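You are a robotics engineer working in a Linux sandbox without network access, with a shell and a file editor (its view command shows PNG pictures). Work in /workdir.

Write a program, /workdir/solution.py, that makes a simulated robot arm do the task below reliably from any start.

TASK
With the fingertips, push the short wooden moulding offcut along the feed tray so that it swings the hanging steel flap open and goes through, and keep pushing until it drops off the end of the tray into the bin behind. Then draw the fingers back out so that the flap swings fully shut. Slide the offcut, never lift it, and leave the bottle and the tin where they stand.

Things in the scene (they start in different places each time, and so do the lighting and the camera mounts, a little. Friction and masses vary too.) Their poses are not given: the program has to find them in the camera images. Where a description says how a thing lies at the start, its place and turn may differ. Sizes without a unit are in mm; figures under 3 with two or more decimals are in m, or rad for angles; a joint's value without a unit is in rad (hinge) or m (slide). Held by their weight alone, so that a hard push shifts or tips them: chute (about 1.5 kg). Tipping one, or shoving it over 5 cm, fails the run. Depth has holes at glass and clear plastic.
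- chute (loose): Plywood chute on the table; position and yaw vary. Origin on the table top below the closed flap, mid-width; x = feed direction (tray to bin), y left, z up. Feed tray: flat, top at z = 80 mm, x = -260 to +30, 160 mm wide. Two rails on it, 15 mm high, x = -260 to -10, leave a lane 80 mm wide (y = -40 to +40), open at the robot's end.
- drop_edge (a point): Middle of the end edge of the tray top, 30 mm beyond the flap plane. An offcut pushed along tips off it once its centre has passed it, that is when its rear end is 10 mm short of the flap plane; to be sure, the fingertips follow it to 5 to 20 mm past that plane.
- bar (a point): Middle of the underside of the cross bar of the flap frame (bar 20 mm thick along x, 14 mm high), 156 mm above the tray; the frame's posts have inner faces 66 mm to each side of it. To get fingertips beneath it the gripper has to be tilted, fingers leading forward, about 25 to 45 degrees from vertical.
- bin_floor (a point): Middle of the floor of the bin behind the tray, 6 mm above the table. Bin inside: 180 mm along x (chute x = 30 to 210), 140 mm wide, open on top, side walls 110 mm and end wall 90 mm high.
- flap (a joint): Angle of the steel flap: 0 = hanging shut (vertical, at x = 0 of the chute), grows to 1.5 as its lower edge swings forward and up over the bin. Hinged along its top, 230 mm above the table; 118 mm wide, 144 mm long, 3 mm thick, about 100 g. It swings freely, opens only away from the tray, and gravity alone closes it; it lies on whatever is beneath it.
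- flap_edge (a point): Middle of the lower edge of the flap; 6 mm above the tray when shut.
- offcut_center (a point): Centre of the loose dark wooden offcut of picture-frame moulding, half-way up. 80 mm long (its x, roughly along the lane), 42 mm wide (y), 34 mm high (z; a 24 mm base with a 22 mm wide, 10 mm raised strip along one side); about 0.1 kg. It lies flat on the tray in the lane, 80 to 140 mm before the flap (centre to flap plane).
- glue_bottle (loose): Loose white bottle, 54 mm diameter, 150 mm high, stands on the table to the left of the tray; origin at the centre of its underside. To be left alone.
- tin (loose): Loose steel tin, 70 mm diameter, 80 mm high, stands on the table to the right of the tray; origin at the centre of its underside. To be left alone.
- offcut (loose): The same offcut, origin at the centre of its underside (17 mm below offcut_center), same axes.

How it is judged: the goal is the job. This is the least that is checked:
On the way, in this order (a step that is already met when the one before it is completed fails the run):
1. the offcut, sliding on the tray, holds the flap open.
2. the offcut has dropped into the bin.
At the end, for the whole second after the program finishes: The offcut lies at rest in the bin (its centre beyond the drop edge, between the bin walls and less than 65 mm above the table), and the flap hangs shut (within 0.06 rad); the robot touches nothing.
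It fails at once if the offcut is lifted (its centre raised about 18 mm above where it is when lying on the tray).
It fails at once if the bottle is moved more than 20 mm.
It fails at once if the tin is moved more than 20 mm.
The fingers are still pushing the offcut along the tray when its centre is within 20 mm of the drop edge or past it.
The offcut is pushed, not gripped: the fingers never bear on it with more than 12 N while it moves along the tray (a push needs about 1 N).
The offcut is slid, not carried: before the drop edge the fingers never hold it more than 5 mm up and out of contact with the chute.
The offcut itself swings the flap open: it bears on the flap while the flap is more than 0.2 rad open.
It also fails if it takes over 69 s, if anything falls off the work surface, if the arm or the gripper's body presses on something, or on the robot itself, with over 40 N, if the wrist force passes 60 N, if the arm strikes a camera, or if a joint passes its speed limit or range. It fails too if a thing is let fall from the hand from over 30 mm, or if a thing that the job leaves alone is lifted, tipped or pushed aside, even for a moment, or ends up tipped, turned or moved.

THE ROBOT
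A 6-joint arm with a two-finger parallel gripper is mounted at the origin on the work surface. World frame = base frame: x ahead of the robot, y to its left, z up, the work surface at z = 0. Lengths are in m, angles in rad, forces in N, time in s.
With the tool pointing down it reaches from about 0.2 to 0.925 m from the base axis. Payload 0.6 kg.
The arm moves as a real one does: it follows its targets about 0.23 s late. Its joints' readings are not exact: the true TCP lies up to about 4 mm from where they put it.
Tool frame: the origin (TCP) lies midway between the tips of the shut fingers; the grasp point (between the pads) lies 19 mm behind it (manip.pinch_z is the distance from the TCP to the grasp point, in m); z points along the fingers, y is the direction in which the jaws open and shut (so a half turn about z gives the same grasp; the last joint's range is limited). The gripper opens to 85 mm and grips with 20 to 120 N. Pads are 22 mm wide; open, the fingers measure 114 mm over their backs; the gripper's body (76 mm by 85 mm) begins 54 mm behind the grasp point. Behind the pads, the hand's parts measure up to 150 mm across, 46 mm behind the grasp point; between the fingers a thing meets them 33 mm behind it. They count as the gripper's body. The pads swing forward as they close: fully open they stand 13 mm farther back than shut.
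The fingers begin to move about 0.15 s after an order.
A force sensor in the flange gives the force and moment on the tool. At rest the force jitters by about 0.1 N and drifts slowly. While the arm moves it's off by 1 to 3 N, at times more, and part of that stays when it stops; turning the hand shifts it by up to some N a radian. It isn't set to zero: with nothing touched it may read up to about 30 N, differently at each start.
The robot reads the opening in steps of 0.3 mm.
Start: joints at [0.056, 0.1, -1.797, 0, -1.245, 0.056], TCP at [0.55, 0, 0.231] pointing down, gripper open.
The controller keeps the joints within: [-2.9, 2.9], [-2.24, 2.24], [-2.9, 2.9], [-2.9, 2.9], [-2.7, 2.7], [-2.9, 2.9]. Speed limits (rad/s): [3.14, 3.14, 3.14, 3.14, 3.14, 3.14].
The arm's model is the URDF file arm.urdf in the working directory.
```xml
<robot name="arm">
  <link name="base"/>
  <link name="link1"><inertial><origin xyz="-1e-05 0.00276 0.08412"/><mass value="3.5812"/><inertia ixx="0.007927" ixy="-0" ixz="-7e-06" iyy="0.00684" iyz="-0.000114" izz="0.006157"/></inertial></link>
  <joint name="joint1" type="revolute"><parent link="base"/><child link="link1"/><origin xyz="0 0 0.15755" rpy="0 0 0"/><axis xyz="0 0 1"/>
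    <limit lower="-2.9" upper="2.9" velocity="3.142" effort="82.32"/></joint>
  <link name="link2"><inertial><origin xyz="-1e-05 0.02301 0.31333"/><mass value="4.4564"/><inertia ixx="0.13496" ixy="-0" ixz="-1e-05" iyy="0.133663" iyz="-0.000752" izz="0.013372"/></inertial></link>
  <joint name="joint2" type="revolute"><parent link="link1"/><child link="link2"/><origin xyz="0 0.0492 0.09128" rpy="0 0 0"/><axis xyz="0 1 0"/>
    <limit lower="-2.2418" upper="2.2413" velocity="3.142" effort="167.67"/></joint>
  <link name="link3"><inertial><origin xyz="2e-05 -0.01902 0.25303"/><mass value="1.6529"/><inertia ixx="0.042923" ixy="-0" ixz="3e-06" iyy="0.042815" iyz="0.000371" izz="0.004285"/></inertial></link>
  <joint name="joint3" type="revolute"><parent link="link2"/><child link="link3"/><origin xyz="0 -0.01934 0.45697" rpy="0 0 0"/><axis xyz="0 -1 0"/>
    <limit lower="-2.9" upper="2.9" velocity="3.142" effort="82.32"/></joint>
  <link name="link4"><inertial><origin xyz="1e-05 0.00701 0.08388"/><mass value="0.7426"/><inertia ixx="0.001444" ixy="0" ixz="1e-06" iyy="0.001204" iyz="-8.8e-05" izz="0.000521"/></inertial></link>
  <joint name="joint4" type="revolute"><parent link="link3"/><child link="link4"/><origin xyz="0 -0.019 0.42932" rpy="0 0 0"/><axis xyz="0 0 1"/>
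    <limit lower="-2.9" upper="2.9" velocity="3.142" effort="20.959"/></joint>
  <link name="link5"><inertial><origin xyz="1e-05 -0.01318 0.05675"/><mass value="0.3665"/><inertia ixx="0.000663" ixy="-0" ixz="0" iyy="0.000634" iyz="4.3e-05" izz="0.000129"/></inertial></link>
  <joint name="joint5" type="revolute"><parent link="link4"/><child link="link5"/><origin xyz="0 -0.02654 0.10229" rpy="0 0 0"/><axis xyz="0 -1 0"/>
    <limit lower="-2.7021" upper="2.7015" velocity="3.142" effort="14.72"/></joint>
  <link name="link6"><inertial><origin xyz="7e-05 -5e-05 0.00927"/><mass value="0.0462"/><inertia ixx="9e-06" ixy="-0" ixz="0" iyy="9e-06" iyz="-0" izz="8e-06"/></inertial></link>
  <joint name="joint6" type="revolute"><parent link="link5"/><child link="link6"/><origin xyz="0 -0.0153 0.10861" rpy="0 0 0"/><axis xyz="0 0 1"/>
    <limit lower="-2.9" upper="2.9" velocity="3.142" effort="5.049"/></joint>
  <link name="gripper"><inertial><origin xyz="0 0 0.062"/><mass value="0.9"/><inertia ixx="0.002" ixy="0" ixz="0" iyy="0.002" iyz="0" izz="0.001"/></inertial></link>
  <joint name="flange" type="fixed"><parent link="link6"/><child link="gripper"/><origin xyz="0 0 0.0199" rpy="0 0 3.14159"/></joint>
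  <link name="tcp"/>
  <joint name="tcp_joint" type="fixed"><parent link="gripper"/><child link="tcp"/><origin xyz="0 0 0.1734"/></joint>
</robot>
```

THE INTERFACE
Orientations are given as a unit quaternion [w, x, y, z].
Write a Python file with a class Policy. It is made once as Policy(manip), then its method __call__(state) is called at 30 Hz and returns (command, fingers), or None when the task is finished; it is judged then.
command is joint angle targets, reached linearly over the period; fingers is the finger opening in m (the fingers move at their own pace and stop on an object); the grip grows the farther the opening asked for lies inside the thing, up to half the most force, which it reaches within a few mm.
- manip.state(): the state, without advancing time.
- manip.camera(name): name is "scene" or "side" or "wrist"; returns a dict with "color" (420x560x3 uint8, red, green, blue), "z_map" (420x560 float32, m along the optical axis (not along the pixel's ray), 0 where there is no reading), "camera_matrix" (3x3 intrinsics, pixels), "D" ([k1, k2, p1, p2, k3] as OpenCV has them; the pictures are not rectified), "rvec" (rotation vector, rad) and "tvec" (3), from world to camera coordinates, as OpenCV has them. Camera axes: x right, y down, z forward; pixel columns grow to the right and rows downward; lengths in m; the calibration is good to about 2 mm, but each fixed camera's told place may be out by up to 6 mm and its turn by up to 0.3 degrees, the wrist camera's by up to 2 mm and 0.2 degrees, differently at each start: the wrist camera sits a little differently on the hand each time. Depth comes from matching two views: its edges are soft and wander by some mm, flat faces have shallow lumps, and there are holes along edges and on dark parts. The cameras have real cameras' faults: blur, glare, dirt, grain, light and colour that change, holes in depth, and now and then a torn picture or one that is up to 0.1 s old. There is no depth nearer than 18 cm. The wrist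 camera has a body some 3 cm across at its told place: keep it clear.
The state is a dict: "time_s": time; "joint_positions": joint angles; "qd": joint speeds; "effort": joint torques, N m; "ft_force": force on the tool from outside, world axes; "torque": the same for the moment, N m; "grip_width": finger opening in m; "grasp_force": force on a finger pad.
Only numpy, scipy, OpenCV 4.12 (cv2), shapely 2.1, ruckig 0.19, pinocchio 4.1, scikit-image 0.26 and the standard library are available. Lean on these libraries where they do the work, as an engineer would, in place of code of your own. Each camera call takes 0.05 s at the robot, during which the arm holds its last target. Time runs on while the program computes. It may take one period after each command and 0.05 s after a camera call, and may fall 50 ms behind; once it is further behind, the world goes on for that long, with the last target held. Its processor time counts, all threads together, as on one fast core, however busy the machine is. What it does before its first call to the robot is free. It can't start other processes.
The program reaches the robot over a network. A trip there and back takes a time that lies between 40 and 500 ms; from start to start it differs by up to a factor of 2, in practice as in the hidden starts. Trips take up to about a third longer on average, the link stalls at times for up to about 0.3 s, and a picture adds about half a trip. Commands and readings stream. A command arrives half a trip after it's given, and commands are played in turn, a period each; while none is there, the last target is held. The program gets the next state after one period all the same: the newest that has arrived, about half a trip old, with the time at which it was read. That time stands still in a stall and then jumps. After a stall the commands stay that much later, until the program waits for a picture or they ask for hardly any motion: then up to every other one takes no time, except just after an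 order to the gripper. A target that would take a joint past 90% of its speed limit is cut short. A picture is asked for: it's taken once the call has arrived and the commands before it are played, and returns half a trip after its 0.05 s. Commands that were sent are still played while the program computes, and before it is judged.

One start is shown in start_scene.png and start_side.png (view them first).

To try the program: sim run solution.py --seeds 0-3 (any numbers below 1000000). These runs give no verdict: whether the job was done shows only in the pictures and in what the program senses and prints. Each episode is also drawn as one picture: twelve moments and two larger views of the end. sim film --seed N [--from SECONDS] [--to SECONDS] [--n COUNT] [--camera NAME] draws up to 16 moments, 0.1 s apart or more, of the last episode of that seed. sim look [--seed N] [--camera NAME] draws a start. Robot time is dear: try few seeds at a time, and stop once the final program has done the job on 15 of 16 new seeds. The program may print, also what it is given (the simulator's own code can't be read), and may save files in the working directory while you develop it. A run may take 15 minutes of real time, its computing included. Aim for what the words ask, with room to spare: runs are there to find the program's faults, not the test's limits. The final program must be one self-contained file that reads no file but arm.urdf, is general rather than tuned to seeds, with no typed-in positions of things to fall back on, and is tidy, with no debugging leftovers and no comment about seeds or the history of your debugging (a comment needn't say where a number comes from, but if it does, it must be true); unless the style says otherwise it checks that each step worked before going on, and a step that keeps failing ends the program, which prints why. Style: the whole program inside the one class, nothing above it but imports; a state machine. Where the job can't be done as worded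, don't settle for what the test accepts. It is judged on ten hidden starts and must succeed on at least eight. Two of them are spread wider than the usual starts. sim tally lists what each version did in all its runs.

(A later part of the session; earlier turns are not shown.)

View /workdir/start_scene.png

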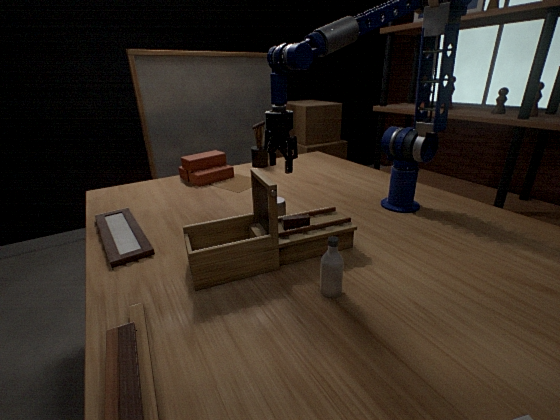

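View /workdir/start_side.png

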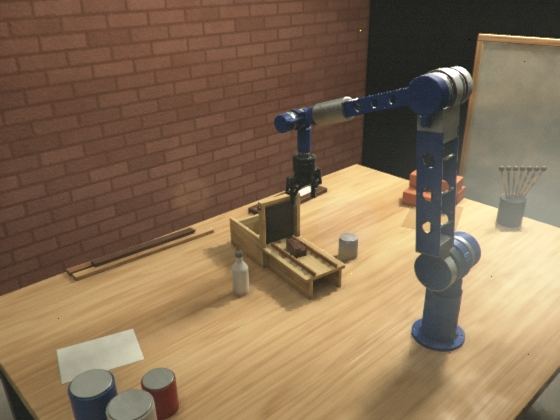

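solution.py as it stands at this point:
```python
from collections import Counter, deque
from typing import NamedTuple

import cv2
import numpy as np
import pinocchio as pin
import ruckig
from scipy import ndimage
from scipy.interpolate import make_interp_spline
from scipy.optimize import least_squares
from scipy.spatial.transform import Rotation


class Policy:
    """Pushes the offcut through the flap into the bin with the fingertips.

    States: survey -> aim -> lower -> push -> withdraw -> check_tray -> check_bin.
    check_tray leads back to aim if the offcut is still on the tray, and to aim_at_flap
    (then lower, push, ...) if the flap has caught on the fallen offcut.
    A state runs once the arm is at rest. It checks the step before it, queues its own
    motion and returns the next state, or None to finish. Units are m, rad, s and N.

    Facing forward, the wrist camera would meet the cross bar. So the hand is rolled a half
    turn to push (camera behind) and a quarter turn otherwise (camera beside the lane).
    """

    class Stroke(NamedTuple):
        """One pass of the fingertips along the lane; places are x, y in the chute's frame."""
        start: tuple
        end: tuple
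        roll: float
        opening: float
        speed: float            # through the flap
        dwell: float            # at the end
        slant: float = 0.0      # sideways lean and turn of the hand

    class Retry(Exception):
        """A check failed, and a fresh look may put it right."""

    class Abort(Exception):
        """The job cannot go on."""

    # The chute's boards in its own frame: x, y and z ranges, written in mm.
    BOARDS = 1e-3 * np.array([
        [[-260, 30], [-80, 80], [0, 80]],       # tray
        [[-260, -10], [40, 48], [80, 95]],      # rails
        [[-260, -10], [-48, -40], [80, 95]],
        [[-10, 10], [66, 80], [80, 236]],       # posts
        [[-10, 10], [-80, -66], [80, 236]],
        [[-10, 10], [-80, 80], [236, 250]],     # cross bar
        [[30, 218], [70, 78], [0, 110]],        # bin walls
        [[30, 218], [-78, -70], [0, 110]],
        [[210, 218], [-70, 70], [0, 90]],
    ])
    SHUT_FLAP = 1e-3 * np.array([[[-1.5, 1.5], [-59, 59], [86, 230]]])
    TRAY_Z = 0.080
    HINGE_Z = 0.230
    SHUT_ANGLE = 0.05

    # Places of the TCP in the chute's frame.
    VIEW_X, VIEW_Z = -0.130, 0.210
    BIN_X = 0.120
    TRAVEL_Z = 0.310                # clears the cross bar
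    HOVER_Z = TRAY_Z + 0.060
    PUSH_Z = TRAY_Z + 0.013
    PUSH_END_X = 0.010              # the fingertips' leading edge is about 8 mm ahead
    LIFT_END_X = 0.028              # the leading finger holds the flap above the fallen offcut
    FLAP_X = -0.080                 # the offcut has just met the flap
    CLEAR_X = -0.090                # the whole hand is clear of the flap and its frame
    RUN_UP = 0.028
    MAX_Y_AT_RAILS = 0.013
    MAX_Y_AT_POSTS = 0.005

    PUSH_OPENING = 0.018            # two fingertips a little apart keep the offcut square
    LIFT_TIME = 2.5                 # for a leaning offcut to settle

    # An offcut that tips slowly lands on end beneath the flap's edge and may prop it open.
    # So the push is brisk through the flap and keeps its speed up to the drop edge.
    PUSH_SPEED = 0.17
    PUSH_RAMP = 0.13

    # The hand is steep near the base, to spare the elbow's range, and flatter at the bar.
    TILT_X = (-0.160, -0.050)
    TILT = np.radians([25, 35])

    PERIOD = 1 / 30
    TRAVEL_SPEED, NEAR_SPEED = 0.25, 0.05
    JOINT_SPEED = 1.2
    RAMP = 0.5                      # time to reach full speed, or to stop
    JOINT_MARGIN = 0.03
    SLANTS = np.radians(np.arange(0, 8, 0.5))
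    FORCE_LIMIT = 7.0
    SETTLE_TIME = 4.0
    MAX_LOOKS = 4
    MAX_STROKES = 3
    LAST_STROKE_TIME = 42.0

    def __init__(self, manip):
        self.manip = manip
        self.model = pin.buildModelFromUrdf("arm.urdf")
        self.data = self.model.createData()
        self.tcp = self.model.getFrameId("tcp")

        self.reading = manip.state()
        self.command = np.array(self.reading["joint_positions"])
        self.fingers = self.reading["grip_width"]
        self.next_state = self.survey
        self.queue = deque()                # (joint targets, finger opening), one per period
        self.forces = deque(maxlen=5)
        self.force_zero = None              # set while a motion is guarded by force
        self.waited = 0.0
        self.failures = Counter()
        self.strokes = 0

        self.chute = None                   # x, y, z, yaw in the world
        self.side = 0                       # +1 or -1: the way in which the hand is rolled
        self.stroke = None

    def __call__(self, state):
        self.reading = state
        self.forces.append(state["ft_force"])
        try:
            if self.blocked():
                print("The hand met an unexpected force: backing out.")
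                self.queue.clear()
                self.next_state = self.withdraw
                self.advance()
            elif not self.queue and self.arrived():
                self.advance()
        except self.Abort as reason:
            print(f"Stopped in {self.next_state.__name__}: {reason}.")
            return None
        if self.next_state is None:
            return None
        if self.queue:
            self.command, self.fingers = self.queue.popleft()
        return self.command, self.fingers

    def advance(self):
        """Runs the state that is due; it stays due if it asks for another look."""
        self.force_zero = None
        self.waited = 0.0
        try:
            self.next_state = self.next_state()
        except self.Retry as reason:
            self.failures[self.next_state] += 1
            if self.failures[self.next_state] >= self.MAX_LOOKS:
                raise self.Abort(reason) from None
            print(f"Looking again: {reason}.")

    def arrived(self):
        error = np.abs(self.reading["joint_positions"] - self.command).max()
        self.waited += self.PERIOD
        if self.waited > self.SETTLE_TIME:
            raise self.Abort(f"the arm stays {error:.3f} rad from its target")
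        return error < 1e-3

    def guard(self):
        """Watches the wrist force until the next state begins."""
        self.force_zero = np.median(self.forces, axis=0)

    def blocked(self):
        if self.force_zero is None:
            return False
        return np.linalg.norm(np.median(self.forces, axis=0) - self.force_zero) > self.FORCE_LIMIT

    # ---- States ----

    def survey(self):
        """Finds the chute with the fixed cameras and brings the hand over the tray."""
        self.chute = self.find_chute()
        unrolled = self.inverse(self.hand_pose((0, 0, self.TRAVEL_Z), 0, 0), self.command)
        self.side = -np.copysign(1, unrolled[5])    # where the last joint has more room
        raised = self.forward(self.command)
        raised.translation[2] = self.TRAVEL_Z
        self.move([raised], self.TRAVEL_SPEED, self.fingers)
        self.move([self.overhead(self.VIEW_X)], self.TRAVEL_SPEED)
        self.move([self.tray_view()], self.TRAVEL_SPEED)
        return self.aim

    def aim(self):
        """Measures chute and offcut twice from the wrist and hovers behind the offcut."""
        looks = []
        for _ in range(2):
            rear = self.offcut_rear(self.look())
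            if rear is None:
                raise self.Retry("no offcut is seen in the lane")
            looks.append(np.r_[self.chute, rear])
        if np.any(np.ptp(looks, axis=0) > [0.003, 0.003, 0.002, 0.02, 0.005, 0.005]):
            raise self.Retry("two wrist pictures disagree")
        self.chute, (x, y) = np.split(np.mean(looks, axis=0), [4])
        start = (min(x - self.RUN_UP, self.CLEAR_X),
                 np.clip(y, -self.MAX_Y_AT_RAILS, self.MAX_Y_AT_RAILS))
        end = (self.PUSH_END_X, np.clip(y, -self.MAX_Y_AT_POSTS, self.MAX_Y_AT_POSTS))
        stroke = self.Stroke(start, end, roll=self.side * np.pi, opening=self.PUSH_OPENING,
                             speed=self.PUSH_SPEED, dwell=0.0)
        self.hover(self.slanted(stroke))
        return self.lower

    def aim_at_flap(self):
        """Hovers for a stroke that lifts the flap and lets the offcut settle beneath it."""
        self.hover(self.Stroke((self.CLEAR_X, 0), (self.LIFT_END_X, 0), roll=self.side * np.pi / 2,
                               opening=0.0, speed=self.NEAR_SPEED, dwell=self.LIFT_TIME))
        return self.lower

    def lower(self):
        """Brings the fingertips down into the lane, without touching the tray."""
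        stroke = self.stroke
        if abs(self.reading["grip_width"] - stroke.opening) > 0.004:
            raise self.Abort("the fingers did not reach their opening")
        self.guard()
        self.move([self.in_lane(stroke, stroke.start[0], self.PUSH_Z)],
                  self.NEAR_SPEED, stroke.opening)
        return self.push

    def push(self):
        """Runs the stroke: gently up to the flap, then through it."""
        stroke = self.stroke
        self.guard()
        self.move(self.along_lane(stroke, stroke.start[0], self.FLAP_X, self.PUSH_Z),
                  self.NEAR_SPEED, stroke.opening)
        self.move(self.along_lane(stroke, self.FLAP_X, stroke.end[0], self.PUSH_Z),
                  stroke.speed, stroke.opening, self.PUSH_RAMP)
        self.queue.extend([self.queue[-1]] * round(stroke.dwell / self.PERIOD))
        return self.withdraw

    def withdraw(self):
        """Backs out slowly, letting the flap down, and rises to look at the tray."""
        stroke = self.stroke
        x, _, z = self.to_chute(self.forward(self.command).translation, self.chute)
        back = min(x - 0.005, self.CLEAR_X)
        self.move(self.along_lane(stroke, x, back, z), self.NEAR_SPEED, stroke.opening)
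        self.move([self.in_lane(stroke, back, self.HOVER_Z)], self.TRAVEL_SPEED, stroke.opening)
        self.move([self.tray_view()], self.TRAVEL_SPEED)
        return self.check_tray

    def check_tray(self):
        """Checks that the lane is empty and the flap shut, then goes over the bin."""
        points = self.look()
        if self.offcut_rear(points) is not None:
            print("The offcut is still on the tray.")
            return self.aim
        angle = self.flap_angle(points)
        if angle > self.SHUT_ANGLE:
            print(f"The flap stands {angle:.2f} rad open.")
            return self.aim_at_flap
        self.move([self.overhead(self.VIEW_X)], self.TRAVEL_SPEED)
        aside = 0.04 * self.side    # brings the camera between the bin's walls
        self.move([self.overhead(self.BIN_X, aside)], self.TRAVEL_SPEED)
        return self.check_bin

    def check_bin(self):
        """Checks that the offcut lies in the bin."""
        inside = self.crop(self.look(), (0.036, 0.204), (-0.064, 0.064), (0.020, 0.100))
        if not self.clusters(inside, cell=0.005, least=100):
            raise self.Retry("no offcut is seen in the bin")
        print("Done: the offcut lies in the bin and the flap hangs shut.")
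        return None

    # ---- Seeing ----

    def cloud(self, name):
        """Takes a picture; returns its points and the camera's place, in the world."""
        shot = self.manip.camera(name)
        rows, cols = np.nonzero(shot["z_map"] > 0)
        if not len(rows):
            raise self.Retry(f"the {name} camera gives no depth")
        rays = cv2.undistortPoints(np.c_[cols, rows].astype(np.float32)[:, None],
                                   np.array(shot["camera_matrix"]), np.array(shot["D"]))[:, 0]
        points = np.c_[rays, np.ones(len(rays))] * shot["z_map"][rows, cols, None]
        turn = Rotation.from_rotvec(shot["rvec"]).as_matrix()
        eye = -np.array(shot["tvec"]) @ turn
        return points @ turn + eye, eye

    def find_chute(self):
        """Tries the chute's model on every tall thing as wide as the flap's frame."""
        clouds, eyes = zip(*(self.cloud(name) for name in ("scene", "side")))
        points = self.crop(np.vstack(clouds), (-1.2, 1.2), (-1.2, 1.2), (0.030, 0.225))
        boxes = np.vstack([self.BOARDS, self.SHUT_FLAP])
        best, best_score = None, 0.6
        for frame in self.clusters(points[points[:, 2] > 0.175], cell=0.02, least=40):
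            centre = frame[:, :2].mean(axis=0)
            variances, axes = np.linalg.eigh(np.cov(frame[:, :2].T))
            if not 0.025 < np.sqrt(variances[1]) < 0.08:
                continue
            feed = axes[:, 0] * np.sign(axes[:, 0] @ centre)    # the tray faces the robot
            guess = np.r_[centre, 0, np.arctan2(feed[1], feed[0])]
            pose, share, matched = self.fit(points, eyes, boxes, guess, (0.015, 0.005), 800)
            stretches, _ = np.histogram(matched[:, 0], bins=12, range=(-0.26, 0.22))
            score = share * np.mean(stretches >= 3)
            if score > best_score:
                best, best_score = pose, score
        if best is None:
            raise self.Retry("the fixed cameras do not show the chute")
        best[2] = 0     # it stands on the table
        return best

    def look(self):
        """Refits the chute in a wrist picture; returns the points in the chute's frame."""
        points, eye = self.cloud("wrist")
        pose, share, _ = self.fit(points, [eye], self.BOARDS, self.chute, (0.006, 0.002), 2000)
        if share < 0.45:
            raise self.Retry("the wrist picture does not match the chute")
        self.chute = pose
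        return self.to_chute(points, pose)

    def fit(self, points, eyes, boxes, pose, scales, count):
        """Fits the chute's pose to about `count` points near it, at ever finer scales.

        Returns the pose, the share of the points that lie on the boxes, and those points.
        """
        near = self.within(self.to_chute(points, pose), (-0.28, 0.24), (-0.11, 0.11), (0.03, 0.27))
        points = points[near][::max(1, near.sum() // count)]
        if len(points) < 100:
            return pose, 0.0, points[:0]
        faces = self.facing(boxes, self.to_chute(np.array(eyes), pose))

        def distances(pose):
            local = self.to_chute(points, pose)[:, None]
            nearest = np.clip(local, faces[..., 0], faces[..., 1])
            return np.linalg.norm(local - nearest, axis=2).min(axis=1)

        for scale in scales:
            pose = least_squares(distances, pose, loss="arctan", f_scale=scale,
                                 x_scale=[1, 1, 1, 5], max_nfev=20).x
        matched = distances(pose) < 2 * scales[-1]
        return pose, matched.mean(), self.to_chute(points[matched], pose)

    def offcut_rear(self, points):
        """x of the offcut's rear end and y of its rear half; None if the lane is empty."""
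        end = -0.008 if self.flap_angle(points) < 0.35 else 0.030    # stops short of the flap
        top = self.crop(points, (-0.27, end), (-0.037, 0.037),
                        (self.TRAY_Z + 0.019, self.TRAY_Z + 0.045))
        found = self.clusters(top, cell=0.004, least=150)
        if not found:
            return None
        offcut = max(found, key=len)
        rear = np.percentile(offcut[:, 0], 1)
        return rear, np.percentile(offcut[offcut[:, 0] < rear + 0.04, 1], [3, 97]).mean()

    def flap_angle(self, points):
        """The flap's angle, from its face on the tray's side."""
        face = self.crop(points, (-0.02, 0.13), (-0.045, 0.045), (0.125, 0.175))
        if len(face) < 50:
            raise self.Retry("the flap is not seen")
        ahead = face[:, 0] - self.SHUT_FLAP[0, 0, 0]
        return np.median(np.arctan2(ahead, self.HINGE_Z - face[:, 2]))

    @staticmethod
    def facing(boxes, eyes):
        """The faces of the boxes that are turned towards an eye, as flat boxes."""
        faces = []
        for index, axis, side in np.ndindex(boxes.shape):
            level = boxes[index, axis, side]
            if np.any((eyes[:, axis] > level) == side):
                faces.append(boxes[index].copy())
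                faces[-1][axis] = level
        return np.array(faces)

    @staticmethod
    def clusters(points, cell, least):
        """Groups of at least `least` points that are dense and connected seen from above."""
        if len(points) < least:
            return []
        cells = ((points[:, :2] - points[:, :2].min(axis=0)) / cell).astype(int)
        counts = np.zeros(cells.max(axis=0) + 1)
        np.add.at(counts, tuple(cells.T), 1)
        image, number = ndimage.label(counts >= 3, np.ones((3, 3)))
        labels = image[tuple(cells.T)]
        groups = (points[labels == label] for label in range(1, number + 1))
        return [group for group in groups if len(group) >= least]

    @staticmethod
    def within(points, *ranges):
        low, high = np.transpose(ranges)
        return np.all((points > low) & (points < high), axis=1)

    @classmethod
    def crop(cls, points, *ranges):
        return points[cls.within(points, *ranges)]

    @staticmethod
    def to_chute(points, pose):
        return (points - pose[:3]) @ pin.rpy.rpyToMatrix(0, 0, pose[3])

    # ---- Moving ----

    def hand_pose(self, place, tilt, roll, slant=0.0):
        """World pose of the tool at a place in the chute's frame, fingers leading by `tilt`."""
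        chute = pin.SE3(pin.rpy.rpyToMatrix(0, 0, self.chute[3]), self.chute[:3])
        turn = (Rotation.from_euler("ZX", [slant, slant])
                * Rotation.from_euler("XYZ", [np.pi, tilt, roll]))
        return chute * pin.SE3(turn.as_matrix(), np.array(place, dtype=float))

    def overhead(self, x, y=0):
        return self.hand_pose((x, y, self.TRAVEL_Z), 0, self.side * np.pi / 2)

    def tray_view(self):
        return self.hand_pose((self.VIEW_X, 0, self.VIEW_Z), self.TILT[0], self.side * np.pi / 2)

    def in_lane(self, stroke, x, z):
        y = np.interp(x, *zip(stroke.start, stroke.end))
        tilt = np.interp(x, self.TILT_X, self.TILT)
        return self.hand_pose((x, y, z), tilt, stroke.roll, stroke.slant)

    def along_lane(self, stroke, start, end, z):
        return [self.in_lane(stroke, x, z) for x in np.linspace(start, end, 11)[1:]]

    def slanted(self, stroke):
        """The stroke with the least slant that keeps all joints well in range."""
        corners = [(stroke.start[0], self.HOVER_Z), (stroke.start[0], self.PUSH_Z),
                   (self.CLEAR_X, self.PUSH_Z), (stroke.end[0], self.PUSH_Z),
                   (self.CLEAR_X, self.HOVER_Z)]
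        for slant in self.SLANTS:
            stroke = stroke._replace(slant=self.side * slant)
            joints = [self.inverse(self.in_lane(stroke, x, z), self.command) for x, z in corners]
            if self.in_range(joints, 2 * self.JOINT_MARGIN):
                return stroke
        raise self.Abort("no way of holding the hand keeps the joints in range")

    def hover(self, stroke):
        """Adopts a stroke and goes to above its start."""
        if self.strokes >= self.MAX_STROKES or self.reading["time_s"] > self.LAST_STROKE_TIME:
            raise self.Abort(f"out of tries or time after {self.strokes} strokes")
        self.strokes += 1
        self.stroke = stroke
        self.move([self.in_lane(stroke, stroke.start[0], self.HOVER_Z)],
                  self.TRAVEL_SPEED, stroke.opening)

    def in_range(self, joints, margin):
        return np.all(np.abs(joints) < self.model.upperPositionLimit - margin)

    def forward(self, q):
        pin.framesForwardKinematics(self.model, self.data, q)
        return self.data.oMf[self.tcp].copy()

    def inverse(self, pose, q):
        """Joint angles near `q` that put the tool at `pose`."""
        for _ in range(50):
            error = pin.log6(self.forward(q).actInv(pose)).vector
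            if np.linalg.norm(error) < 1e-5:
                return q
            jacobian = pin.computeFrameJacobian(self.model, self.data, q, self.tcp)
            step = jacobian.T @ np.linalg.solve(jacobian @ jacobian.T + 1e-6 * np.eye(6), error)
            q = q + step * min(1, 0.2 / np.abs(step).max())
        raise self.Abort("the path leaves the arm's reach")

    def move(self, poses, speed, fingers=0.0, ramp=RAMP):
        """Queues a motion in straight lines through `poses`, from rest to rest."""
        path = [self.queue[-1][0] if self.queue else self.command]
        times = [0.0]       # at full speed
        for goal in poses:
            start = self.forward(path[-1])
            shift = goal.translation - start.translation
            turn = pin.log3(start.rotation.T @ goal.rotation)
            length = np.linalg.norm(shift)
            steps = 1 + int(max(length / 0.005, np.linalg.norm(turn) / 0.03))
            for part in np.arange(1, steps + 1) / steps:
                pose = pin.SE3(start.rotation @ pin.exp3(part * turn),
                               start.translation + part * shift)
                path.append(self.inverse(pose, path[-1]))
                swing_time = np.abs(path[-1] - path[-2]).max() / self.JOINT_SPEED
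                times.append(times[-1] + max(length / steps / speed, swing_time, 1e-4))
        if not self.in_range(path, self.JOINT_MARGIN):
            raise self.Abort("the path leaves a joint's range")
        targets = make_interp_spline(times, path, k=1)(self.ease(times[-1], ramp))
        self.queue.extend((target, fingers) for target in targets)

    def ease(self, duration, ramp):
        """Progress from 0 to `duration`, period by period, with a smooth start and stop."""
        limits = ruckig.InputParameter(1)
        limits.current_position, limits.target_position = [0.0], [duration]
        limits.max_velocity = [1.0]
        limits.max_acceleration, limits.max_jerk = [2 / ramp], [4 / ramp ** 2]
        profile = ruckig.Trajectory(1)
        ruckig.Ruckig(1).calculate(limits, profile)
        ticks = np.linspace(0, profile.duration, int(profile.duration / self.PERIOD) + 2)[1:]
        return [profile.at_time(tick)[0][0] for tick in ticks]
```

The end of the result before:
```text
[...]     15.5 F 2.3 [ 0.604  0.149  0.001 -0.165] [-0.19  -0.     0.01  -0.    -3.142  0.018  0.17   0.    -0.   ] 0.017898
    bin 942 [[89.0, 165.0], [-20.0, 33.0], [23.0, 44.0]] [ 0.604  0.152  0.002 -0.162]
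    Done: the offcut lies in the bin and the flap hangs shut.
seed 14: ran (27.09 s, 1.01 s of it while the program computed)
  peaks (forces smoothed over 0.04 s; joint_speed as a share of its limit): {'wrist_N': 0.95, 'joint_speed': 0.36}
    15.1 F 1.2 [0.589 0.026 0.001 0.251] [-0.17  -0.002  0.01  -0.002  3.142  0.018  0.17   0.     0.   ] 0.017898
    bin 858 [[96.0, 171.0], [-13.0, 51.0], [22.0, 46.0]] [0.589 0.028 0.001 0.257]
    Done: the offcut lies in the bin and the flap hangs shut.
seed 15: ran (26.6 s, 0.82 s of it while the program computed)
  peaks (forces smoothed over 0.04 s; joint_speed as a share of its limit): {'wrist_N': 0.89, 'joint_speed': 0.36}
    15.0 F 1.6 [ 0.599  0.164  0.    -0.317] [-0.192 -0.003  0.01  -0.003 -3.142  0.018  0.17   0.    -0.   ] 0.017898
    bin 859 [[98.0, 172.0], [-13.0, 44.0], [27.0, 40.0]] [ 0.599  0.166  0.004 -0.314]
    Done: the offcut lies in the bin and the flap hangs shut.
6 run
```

```bash
cd /workdir; sed 's/^class Policy:/class Base:/' solution.py > dbg6.py; cat >> dbg6.py <<'E'

class Policy(Base):
    def blocked(self):
        return super().blocked() or (self.strokes==1 and self.force_zero is not None and self.next_state==self.withdraw and len(self.queue)==11)
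E
sim run dbg6.py --seeds 16; awk 'length>100' solution.py; sed -n 1,270p solution.py
```

```text
seed 16: ran (37.43 s, 1.35 s of it while the program computed)
  peaks (forces smoothed over 0.04 s; joint_speed as a share of its limit): {'wrist_N': 1.14, 'joint_speed': 0.36}
  printed:
    The hand met an unexpected force: backing out.
    The offcut is still on the tray.
    Done: the offcut lies in the bin and the flap hangs shut.
seed 16 drawn, picture: /workdir/pics/film_41_16.png
1 run
from collections import Counter, deque
from typing import NamedTuple

import cv2
import numpy as np
import pinocchio as pin
import ruckig
from scipy import ndimage
from scipy.interpolate import make_interp_spline
from scipy.optimize import least_squares
from scipy.spatial.transform import Rotation


class Policy:
    """Pushes the offcut through the flap into the bin with the fingertips.

    States: survey -> aim -> lower -> push -> withdraw -> check_tray -> check_bin.
    check_tray leads back to aim if the offcut is still on the tray, and to aim_at_flap
    (then lower, push, ...) if the flap has caught on the fallen offcut.
    A state runs once the arm is at rest. It checks the step before it, queues its own
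    motion and returns the next state, or None to finish. Units are m, rad, s and N.

    Facing forward, the wrist camera would meet the cross bar. So the hand is rolled a half
    turn to push (camera behind) and a quarter turn otherwise (camera beside the lane).
    """

    class Stroke(NamedTuple):
        """One pass of the fingertips along the lane; places are x, y in the chute's frame."""
        start: tuple
        end: tuple
        roll: float
        opening: float
        speed: float            # through the flap
        dwell: float            # at the end
        slant: float = 0.0      # sideways lean and turn of the hand

    class Retry(Exception):
        """A check failed, and a fresh look may put it right."""

    class Abort(Exception):
        """The job cannot go on."""

    # The chute's boards in its own frame: x, y and z ranges, written in mm.
    BOARDS = 1e-3 * np.array([
        [[-260, 30], [-80, 80], [0, 80]],       # tray
        [[-260, -10], [40, 48], [80, 95]],      # rails
        [[-260, -10], [-48, -40], [80, 95]],
        [[-10, 10], [66, 80], [80, 236]],       # posts
        [[-10, 10], [-80, -66], [80, 236]],
        [[-10, 10], [-80, 80], [236, 250]],     # cross bar
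        [[30, 218], [70, 78], [0, 110]],        # bin walls
        [[30, 218], [-78, -70], [0, 110]],
        [[210, 218], [-70, 70], [0, 90]],
    ])
    SHUT_FLAP = 1e-3 * np.array([[[-1.5, 1.5], [-59, 59], [86, 230]]])
    TRAY_Z = 0.080
    HINGE_Z = 0.230
    SHUT_ANGLE = 0.05

    # Places of the TCP in the chute's frame.
    VIEW_X, VIEW_Z = -0.130, 0.210
    BIN_X = 0.120
    TRAVEL_Z = 0.310                # clears the cross bar
    HOVER_Z = TRAY_Z + 0.060
    PUSH_Z = TRAY_Z + 0.013
    PUSH_END_X = 0.010              # the fingertips' leading edge is about 8 mm ahead
    LIFT_END_X = 0.028              # the leading finger holds the flap above the fallen offcut
    FLAP_X = -0.080                 # the offcut has just met the flap
    CLEAR_X = -0.090                # the whole hand is clear of the flap and its frame
    RUN_UP = 0.028
    MAX_Y_AT_RAILS = 0.013
    MAX_Y_AT_POSTS = 0.005

    PUSH_OPENING = 0.018            # two fingertips a little apart keep the offcut square
    LIFT_TIME = 2.5                 # for a leaning offcut to settle

    # An offcut that tips slowly lands on end beneath the flap's edge and may prop it open.
    # So the push is brisk through the flap and keeps its speed up to the drop edge.
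    PUSH_SPEED = 0.17
    PUSH_RAMP = 0.13

    # The hand is steep near the base, to spare the elbow's range, and flatter at the bar.
    TILT_X = (-0.160, -0.050)
    TILT = np.radians([25, 35])

    PERIOD = 1 / 30
    TRAVEL_SPEED, NEAR_SPEED = 0.25, 0.05
    JOINT_SPEED = 1.2
    RAMP = 0.5                      # time to reach full speed, or to stop
    JOINT_MARGIN = 0.03
    SLANTS = np.radians(np.arange(0, 8, 0.5))
    FORCE_LIMIT = 7.0
    SETTLE_TIME = 4.0
    MAX_LOOKS = 4
    MAX_STROKES = 3
    LAST_STROKE_TIME = 42.0

    def __init__(self, manip):
        self.manip = manip
        self.model = pin.buildModelFromUrdf("arm.urdf")
        self.data = self.model.createData()
        self.tcp = self.model.getFrameId("tcp")

        self.reading = manip.state()
        self.command = np.array(self.reading["joint_positions"])
        self.fingers = self.reading["grip_width"]
        self.next_state = self.survey
        self.queue = deque()                # (joint targets, finger opening), one per period
        self.forces = deque(maxlen=5)
        self.force_zero = None              # set while a motion is guarded by force
        self.waited = 0.0
        self.failures = Counter()
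        self.strokes = 0

        self.chute = None                   # x, y, z, yaw in the world
        self.side = 0                       # +1 or -1: the way in which the hand is rolled
        self.stroke = None

    def __call__(self, state):
        self.reading = state
        self.forces.append(state["ft_force"])
        try:
            if self.blocked():
                print("The hand met an unexpected force: backing out.")
                self.queue.clear()
                self.next_state = self.withdraw
                self.advance()
            elif not self.queue and self.arrived():
                self.advance()
        except self.Abort as reason:
            print(f"Stopped in {self.next_state.__name__}: {reason}.")
            return None
        if self.next_state is None:
            return None
        if self.queue:
            self.command, self.fingers = self.queue.popleft()
        return self.command, self.fingers

    def advance(self):
        """Runs the state that is due; it stays due if it asks for another look."""
        self.force_zero = None
        self.waited = 0.0
        try:
            self.next_state = self.next_state()
        except self.Retry as reason:
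            self.failures[self.next_state] += 1
            if self.failures[self.next_state] >= self.MAX_LOOKS:
                raise self.Abort(reason) from None
            print(f"Looking again: {reason}.")

    def arrived(self):
        error = np.abs(self.reading["joint_positions"] - self.command).max()
        self.waited += self.PERIOD
        if self.waited > self.SETTLE_TIME:
            raise self.Abort(f"the arm stays {error:.3f} rad from its target")
        return error < 1e-3

    def guard(self):
        """Watches the wrist force until the next state begins."""
        self.force_zero = np.median(self.forces, axis=0)

    def blocked(self):
        if self.force_zero is None:
            return False
        return np.linalg.norm(np.median(self.forces, axis=0) - self.force_zero) > self.FORCE_LIMIT

    # ---- States ----

    def survey(self):
        """Finds the chute with the fixed cameras and brings the hand over the tray."""
        self.chute = self.find_chute()
        unrolled = self.inverse(self.hand_pose((0, 0, self.TRAVEL_Z), 0, 0), self.command)
        self.side = -np.copysign(1, unrolled[5])    # where the last joint has more room
        raised = self.forward(self.command)
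        raised.translation[2] = self.TRAVEL_Z
        self.move([raised], self.TRAVEL_SPEED, self.fingers)
        self.move([self.overhead(self.VIEW_X)], self.TRAVEL_SPEED)
        self.move([self.tray_view()], self.TRAVEL_SPEED)
        return self.aim

    def aim(self):
        """Measures chute and offcut twice from the wrist and hovers behind the offcut."""
        looks = []
        for _ in range(2):
            rear = self.offcut_rear(self.look())
            if rear is None:
                raise self.Retry("no offcut is seen in the lane")
            looks.append(np.r_[self.chute, rear])
        if np.any(np.ptp(looks, axis=0) > [0.003, 0.003, 0.002, 0.02, 0.005, 0.005]):
            raise self.Retry("two wrist pictures disagree")
        self.chute, (x, y) = np.split(np.mean(looks, axis=0), [4])
        start = (min(x - self.RUN_UP, self.CLEAR_X),
                 np.clip(y, -self.MAX_Y_AT_RAILS, self.MAX_Y_AT_RAILS))
        end = (self.PUSH_END_X, np.clip(y, -self.MAX_Y_AT_POSTS, self.MAX_Y_AT_POSTS))
        stroke = self.Stroke(start, end, roll=self.side * np.pi, opening=self.PUSH_OPENING,
                             speed=self.PUSH_SPEED, dwell=0.0)
        self.hover(self.slanted(stroke))
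        return self.lower

    def aim_at_flap(self):
        """Hovers for a stroke that lifts the flap and lets the offcut settle beneath it."""
        self.hover(self.Stroke((self.CLEAR_X, 0), (self.LIFT_END_X, 0), roll=self.side * np.pi / 2,
                               opening=0.0, speed=self.NEAR_SPEED, dwell=self.LIFT_TIME))
        return self.lower

    def lower(self):
        """Brings the fingertips down into the lane, without touching the tray."""
        stroke = self.stroke
        if abs(self.reading["grip_width"] - stroke.opening) > 0.004:
            raise self.Abort("the fingers did not reach their opening")
        self.guard()
        self.move([self.in_lane(stroke, stroke.start[0], self.PUSH_Z)],
                  self.NEAR_SPEED, stroke.opening)
        return self.push

    def push(self):
        """Runs the stroke: gently up to the flap, then through it."""
        stroke = self.stroke
        self.guard()
        self.move(self.along_lane(stroke, stroke.start[0], self.FLAP_X, self.PUSH_Z),
                  self.NEAR_SPEED, stroke.opening)
        self.move(self.along_lane(stroke, self.FLAP_X, stroke.end[0], self.PUSH_Z),
                  stroke.speed, stroke.opening, self.PUSH_RAMP)
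        self.queue.extend([self.queue[-1]] * round(stroke.dwell / self.PERIOD))
        return self.withdraw

    def withdraw(self):
        """Backs out slowly, letting the flap down, and rises to look at the tray."""
        stroke = self.stroke
        x, _, z = self.to_chute(self.forward(self.command).translation, self.chute)
        back = min(x - 0.005, self.CLEAR_X)
        self.move(self.along_lane(stroke, x, back, z), self.NEAR_SPEED, stroke.opening)
        self.move([self.in_lane(stroke, back, self.HOVER_Z)], self.TRAVEL_SPEED, stroke.opening)
        self.move([self.tray_view()], self.TRAVEL_SPEED)
        return self.check_tray

    def check_tray(self):
        """Checks that the lane is empty and the flap shut, then goes over the bin."""
        points = self.look()
        if self.offcut_rear(points) is not None:
            print("The offcut is still on the tray.")
            return self.aim
        angle = self.flap_angle(points)
        if angle > self.SHUT_ANGLE:
            print(f"The flap stands {angle:.2f} rad open.")
            return self.aim_at_flap
        self.move([self.overhead(self.VIEW_X)], self.TRAVEL_SPEED)
        aside = 0.04 * self.side    # brings the camera between the bin's walls
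        self.move([self.overhead(self.BIN_X, aside)], self.TRAVEL_SPEED)
        return self.check_bin

    def check_bin(self):
        """Checks that the offcut lies in the bin."""
        inside = self.crop(self.look(), (0.036, 0.204), (-0.064, 0.064), (0.020, 0.100))
        if not self.clusters(inside, cell=0.005, least=100):
            raise self.Retry("no offcut is seen in the bin")
        print("Done: the offcut lies in the bin and the flap hangs shut.")
        return None

    # ---- Seeing ----

    def cloud(self, name):
        """Takes a picture; returns its points and the camera's place, in the world."""
        shot = self.manip.camera(name)
        rows, cols = np.nonzero(shot["z_map"] > 0)
        if not len(rows):
            raise self.Retry(f"the {name} camera gives no depth")
        rays = cv2.undistortPoints(np.c_[cols, rows].astype(np.float32)[:, None],
                                   np.array(shot["camera_matrix"]), np.array(shot["D"]))[:, 0]
        points = np.c_[rays, np.ones(len(rays))] * shot["z_map"][rows, cols, None]
```

```bash
cd /workdir; sim run solution.py --seeds 100-107 | grep -v printed
```

```text
seed 100: ran (25.1 s, 0.82 s of it while the program computed)
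  peaks (forces smoothed over 0.04 s; joint_speed as a share of its limit): {'wrist_N': 1.06, 'joint_speed': 0.36}
    Done: the offcut lies in the bin and the flap hangs shut.
seed 101: ran (26.61 s, 0.93 s of it while the program computed)
  peaks (forces smoothed over 0.04 s; joint_speed as a share of its limit): {'wrist_N': 0.87, 'joint_speed': 0.36}
    Done: the offcut lies in the bin and the flap hangs shut.
seed 102: ran (27.74 s, 0.88 s of it while the program computed)
  peaks (forces smoothed over 0.04 s; joint_speed as a share of its limit): {'wrist_N': 1.09, 'joint_speed': 0.36}
    Done: the offcut lies in the bin and the flap hangs shut.
seed 103: ran (26.78 s, 1.01 s of it while the program computed)
  peaks (forces smoothed over 0.04 s; joint_speed as a share of its limit): {'wrist_N': 0.94, 'joint_speed': 0.36}
    Done: the offcut lies in the bin and the flap hangs shut.
seed 104: ran (25.97 s, 0.69 s of it while the program computed)
  peaks (forces smoothed over 0.04 s; joint_speed as a share of its limit): {'wrist_N': 0.94, 'joint_speed': 0.36}
    Done: the offcut lies in the bin and the flap hangs shut.
seed 105: ran (26.87 s, 1.24 s of it while the program computed)
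  peaks (forces smoothed over 0.04 s; joint_speed as a share of its limit): {'wrist_N': 1.04, 'joint_speed': 0.36}
    Done: the offcut lies in the bin and the flap hangs shut.
seed 106: ran (26.36 s, 1.18 s of it while the program computed)
  peaks (forces smoothed over 0.04 s; joint_speed as a share of its limit): {'wrist_N': 1.0, 'joint_speed': 0.36}
    Done: the offcut lies in the bin and the flap hangs shut.
seed 107: ran (26.05 s, 1.03 s of it while the program computed)
  peaks (forces smoothed over 0.04 s; joint_speed as a share of its limit): {'wrist_N': 1.03, 'joint_speed': 0.36}
    Done: the offcut lies in the bin and the flap hangs shut.
seed 100 drawn, picture: /workdir/pics/film_49_100.png
seed 101 drawn, picture: /workdir/pics/film_49_101.png
seed 102 drawn, picture: /workdir/pics/film_49_102.png
seed 103 drawn, picture: /workdir/pics/film_49_103.png
seed 104 drawn, picture: /workdir/pics/film_49_104.png
seed 105 drawn, picture: /workdir/pics/film_49_105.png
seed 106 drawn, picture: /workdir/pics/film_49_106.png
seed 107 drawn, picture: /workdir/pics/film_49_107.png
8 run
```

```bash
cd /workdir; sim run solution.py --seeds 108-115 | grep -v -e printed -e drawn; python3 - <<'E'
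import cv2,glob,numpy as np
I=[cv2.imread(glob.glob(f'pics/film_*_{s}.png')[0]) for s in range(100,116)]
def grid(T,n): return np.vstack([np.hstack(T[i:i+n]) for i in range(0,len(T),n)])
cv2.imwrite('a.png',grid([cv2.resize(i[675:,:600],(480,360)) for i in I],4))
cv2.imwrite('b.png',grid([cv2.resize(np.hstack([i[70:190,70:230],i[520:640,970:1130]]),None,fx=1.5,fy=1.5) for i in I],4))
E
sim tally | tail -8
```

View /workdir/a.png

View /workdir/b.png

```text
seed 108: ran (27.5 s, 1.13 s of it while the program computed)
  peaks (forces smoothed over 0.04 s; joint_speed as a share of its limit): {'wrist_N': 0.94, 'joint_speed': 0.36}
    Done: the offcut lies in the bin and the flap hangs shut.
seed 109: ran (26.27 s, 0.96 s of it while the program computed)
  peaks (forces smoothed over 0.04 s; joint_speed as a share of its limit): {'wrist_N': 1.02, 'joint_speed': 0.36}
    Done: the offcut lies in the bin and the flap hangs shut.
seed 110: ran (27.38 s, 1.07 s of it while the program computed)
  peaks (forces smoothed over 0.04 s; joint_speed as a share of its limit): {'wrist_N': 1.07, 'joint_speed': 0.36}
    Done: the offcut lies in the bin and the flap hangs shut.
seed 111: ran (26.77 s, 1.05 s of it while the program computed)
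  peaks (forces smoothed over 0.04 s; joint_speed as a share of its limit): {'wrist_N': 0.95, 'joint_speed': 0.36}
    Done: the offcut lies in the bin and the flap hangs shut.
seed 112: ran (27.88 s, 0.99 s of it while the program computed)
  peaks (forces smoothed over 0.04 s; joint_speed as a share of its limit): {'wrist_N': 1.82, 'joint_speed': 0.36}
    Done: the offcut lies in the bin and the flap hangs shut.
seed 113: ran (27.27 s, 0.95 s of it while the program computed)
  peaks (forces smoothed over 0.04 s; joint_speed as a share of its limit): {'wrist_N': 0.99, 'joint_speed': 0.36}
    Done: the offcut lies in the bin and the flap hangs shut.
seed 114: ran (25.69 s, 0.94 s of it while the program computed)
  peaks (forces smoothed over 0.04 s; joint_speed as a share of its limit): {'wrist_N': 1.08, 'joint_speed': 0.36}
    Done: the offcut lies in the bin and the flap hangs shut.
seed 115: ran (27.87 s, 0.82 s of it while the program computed)
  peaks (forces smoothed over 0.04 s; joint_speed as a share of its limit): {'wrist_N': 1.16, 'joint_speed': 0.35}
    Done: the offcut lies in the bin and the flap hangs shut.
8 run
version 10, dbg3.py: 1 runs, on seeds 5; peak wrist force 1 N, highest fall 0 mm, largest shift of a thing to be left alone 0 mm
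version 11, dbg4.py: 2 runs, on seeds 2,5; peak wrist force 1 N, highest fall 15 mm, largest shift of a thing to be left alone 0 mm
version 12, dbg.py: 5 runs, on seeds 6-10; peak wrist force 2 N, highest fall 16 mm, largest shift of a thing to be left alone 0 mm
version 13, dbg4.py: 3 runs, on seeds 8-10; peak wrist force 1 N, highest fall 14 mm, largest shift of a thing to be left alone 0 mm
version 14, dbg5.py: 2 runs, on seeds 9-10; peak wrist force 1 N, highest fall 12 mm, largest shift of a thing to be left alone 0 mm
version 15, dbg.py: 6 runs, on seeds 10-15; peak wrist force 1 N, highest fall 17 mm, largest shift of a thing to be left alone 0 mm
version 16, dbg6.py: 1 runs, on seeds 16; peak wrist force 1 N, highest fall 19 mm, largest shift of a thing to be left alone 0 mm
version 17, solution.py as it stands: 16 runs, on seeds 100-115; peak wrist force 2 N, highest fall 18 mm, largest shift of a thing to be left alone 0 mm
```

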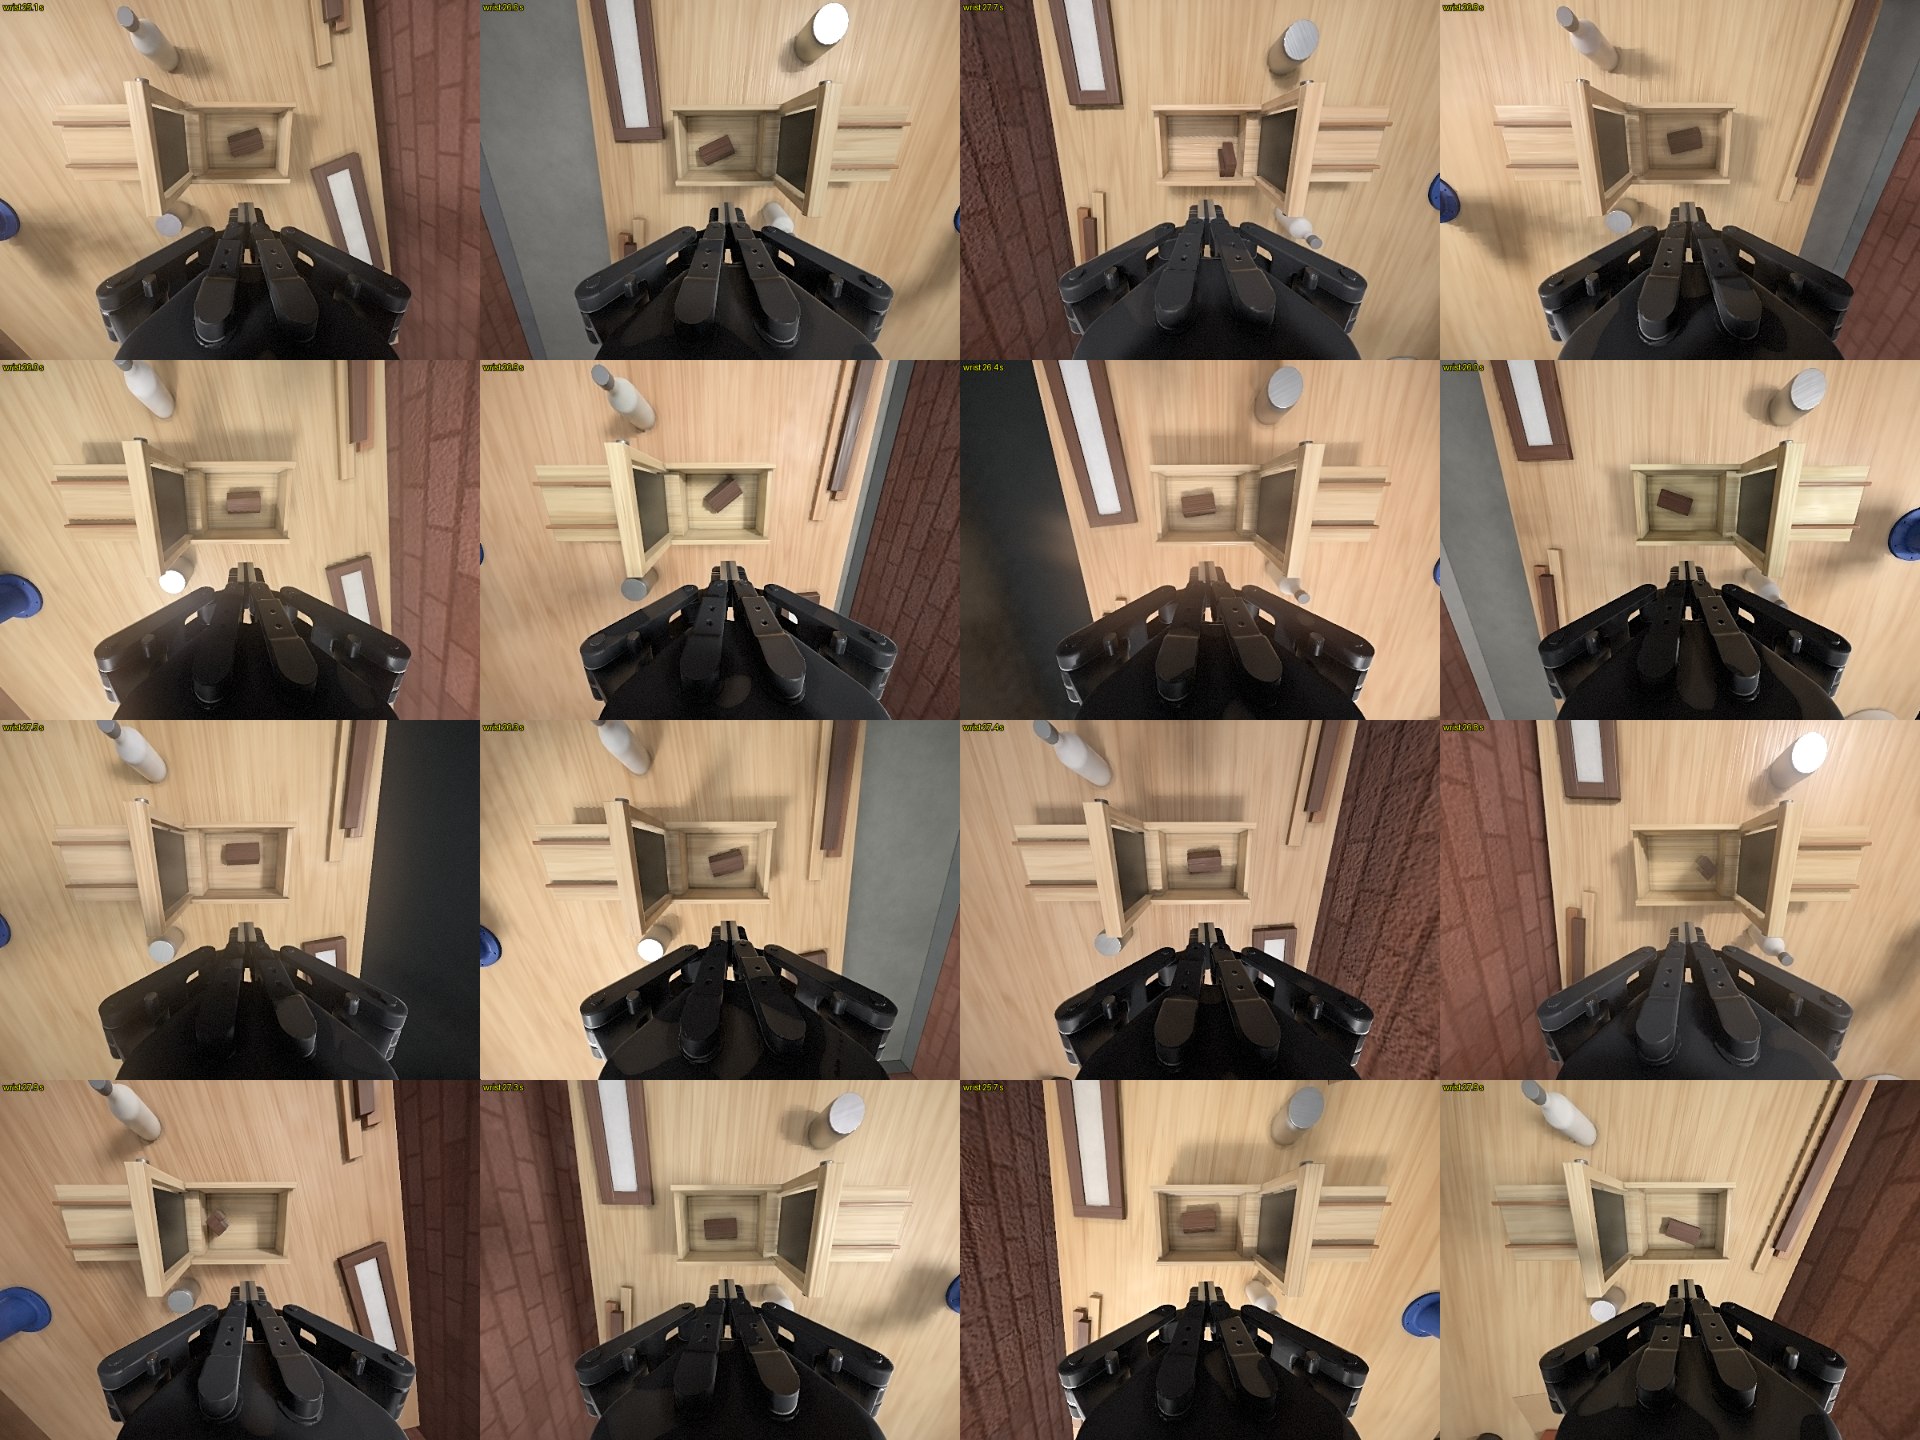

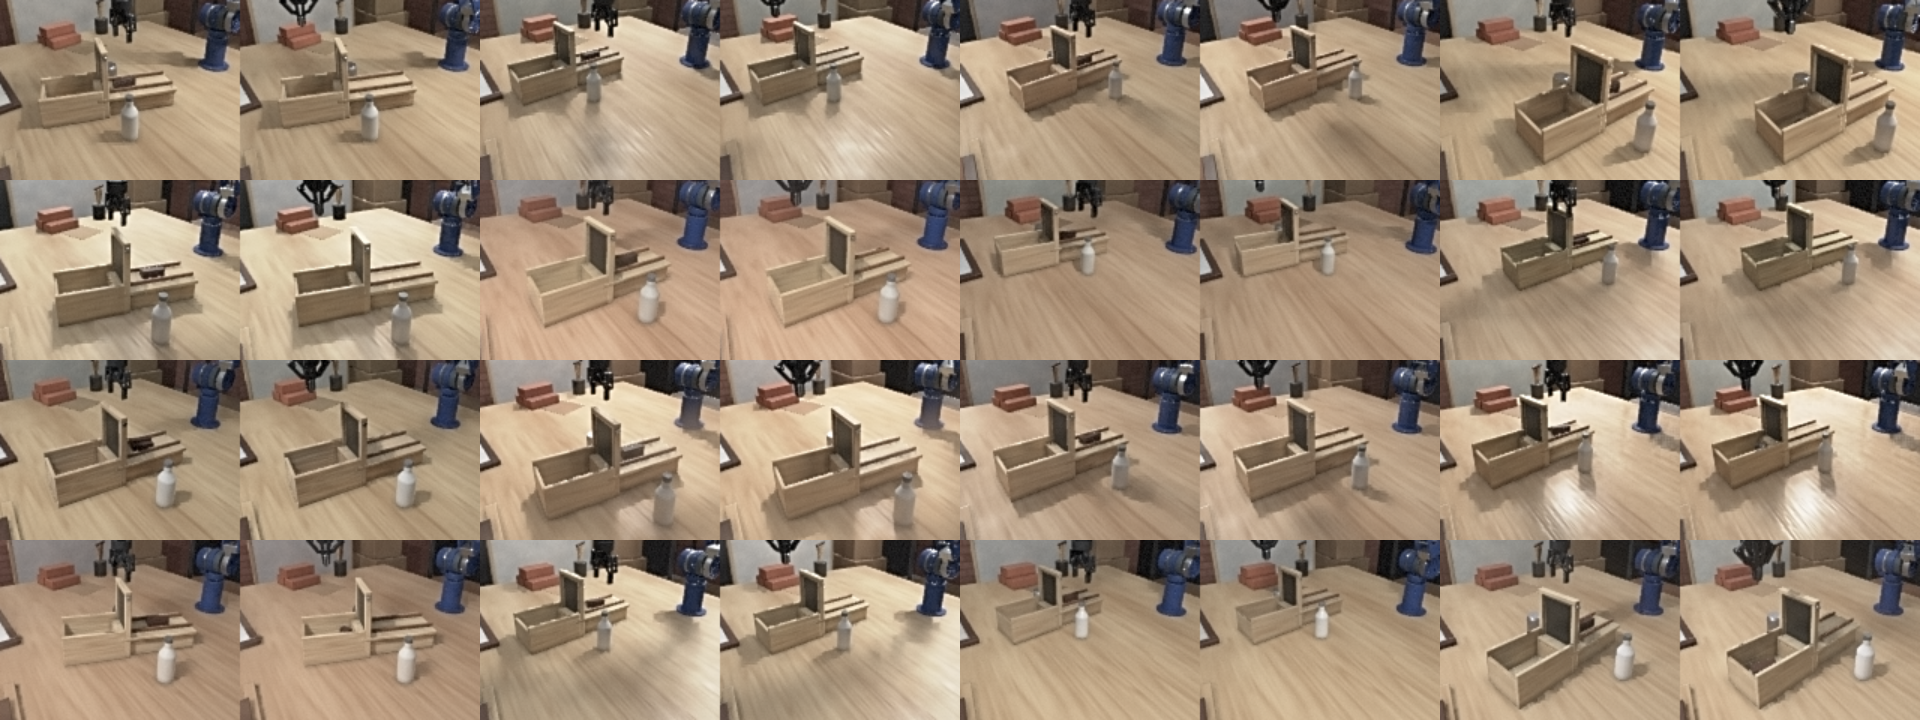

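```bash
cd /workdir; sim tally; mkdir -p dev; mv base.py probe.py common.py dbg*.py ed*.py k.py k2.py t.py v?.py off.py sweep.py exp.txt tail.txt o a.png b.png data dev/; ls
```

```text
versions 1-5: 16 runs
version 6, dbg3.py: 1 runs, on seeds 5; peak wrist force 1 N, highest fall 0 mm, largest shift of a thing to be left alone 0 mm
version 7, dbg3.py: 1 runs, on seeds 5; peak wrist force 1 N, highest fall 0 mm, largest shift of a thing to be left alone 0 mm
version 8, dbg3.py: 1 runs, on seeds 5; peak wrist force 1 N, highest fall 0 mm, largest shift of a thing to be left alone 0 mm
version 9, dbg.py: 2 runs, on seeds 2,5; peak wrist force 2 N, highest fall 15 mm, largest shift of a thing to be left alone 0 mm
version 10, dbg3.py: 1 runs, on seeds 5; peak wrist force 1 N, highest fall 0 mm, largest shift of a thing to be left alone 0 mm
version 11, dbg4.py: 2 runs, on seeds 2,5; peak wrist force 1 N, highest fall 15 mm, largest shift of a thing to be left alone 0 mm
version 12, dbg.py: 5 runs, on seeds 6-10; peak wrist force 2 N, highest fall 16 mm, largest shift of a thing to be left alone 0 mm
version 13, dbg4.py: 3 runs, on seeds 8-10; peak wrist force 1 N, highest fall 14 mm, largest shift of a thing to be left alone 0 mm
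version 14, dbg5.py: 2 runs, on seeds 9-10; peak wrist force 1 N, highest fall 12 mm, largest shift of a thing to be left alone 0 mm
version 15, dbg.py: 6 runs, on seeds 10-15; peak wrist force 1 N, highest fall 17 mm, largest shift of a thing to be left alone 0 mm
version 16, dbg6.py: 1 runs, on seeds 16; peak wrist force 1 N, highest fall 19 mm, largest shift of a thing to be left alone 0 mm
version 17, solution.py as it stands: 16 runs, on seeds 100-115; peak wrist force 2 N, highest fall 18 mm, largest shift of a thing to be left alone 0 mm
arm.urdf
dev
pics
solution.py
start_scene.png
start_side.png
```

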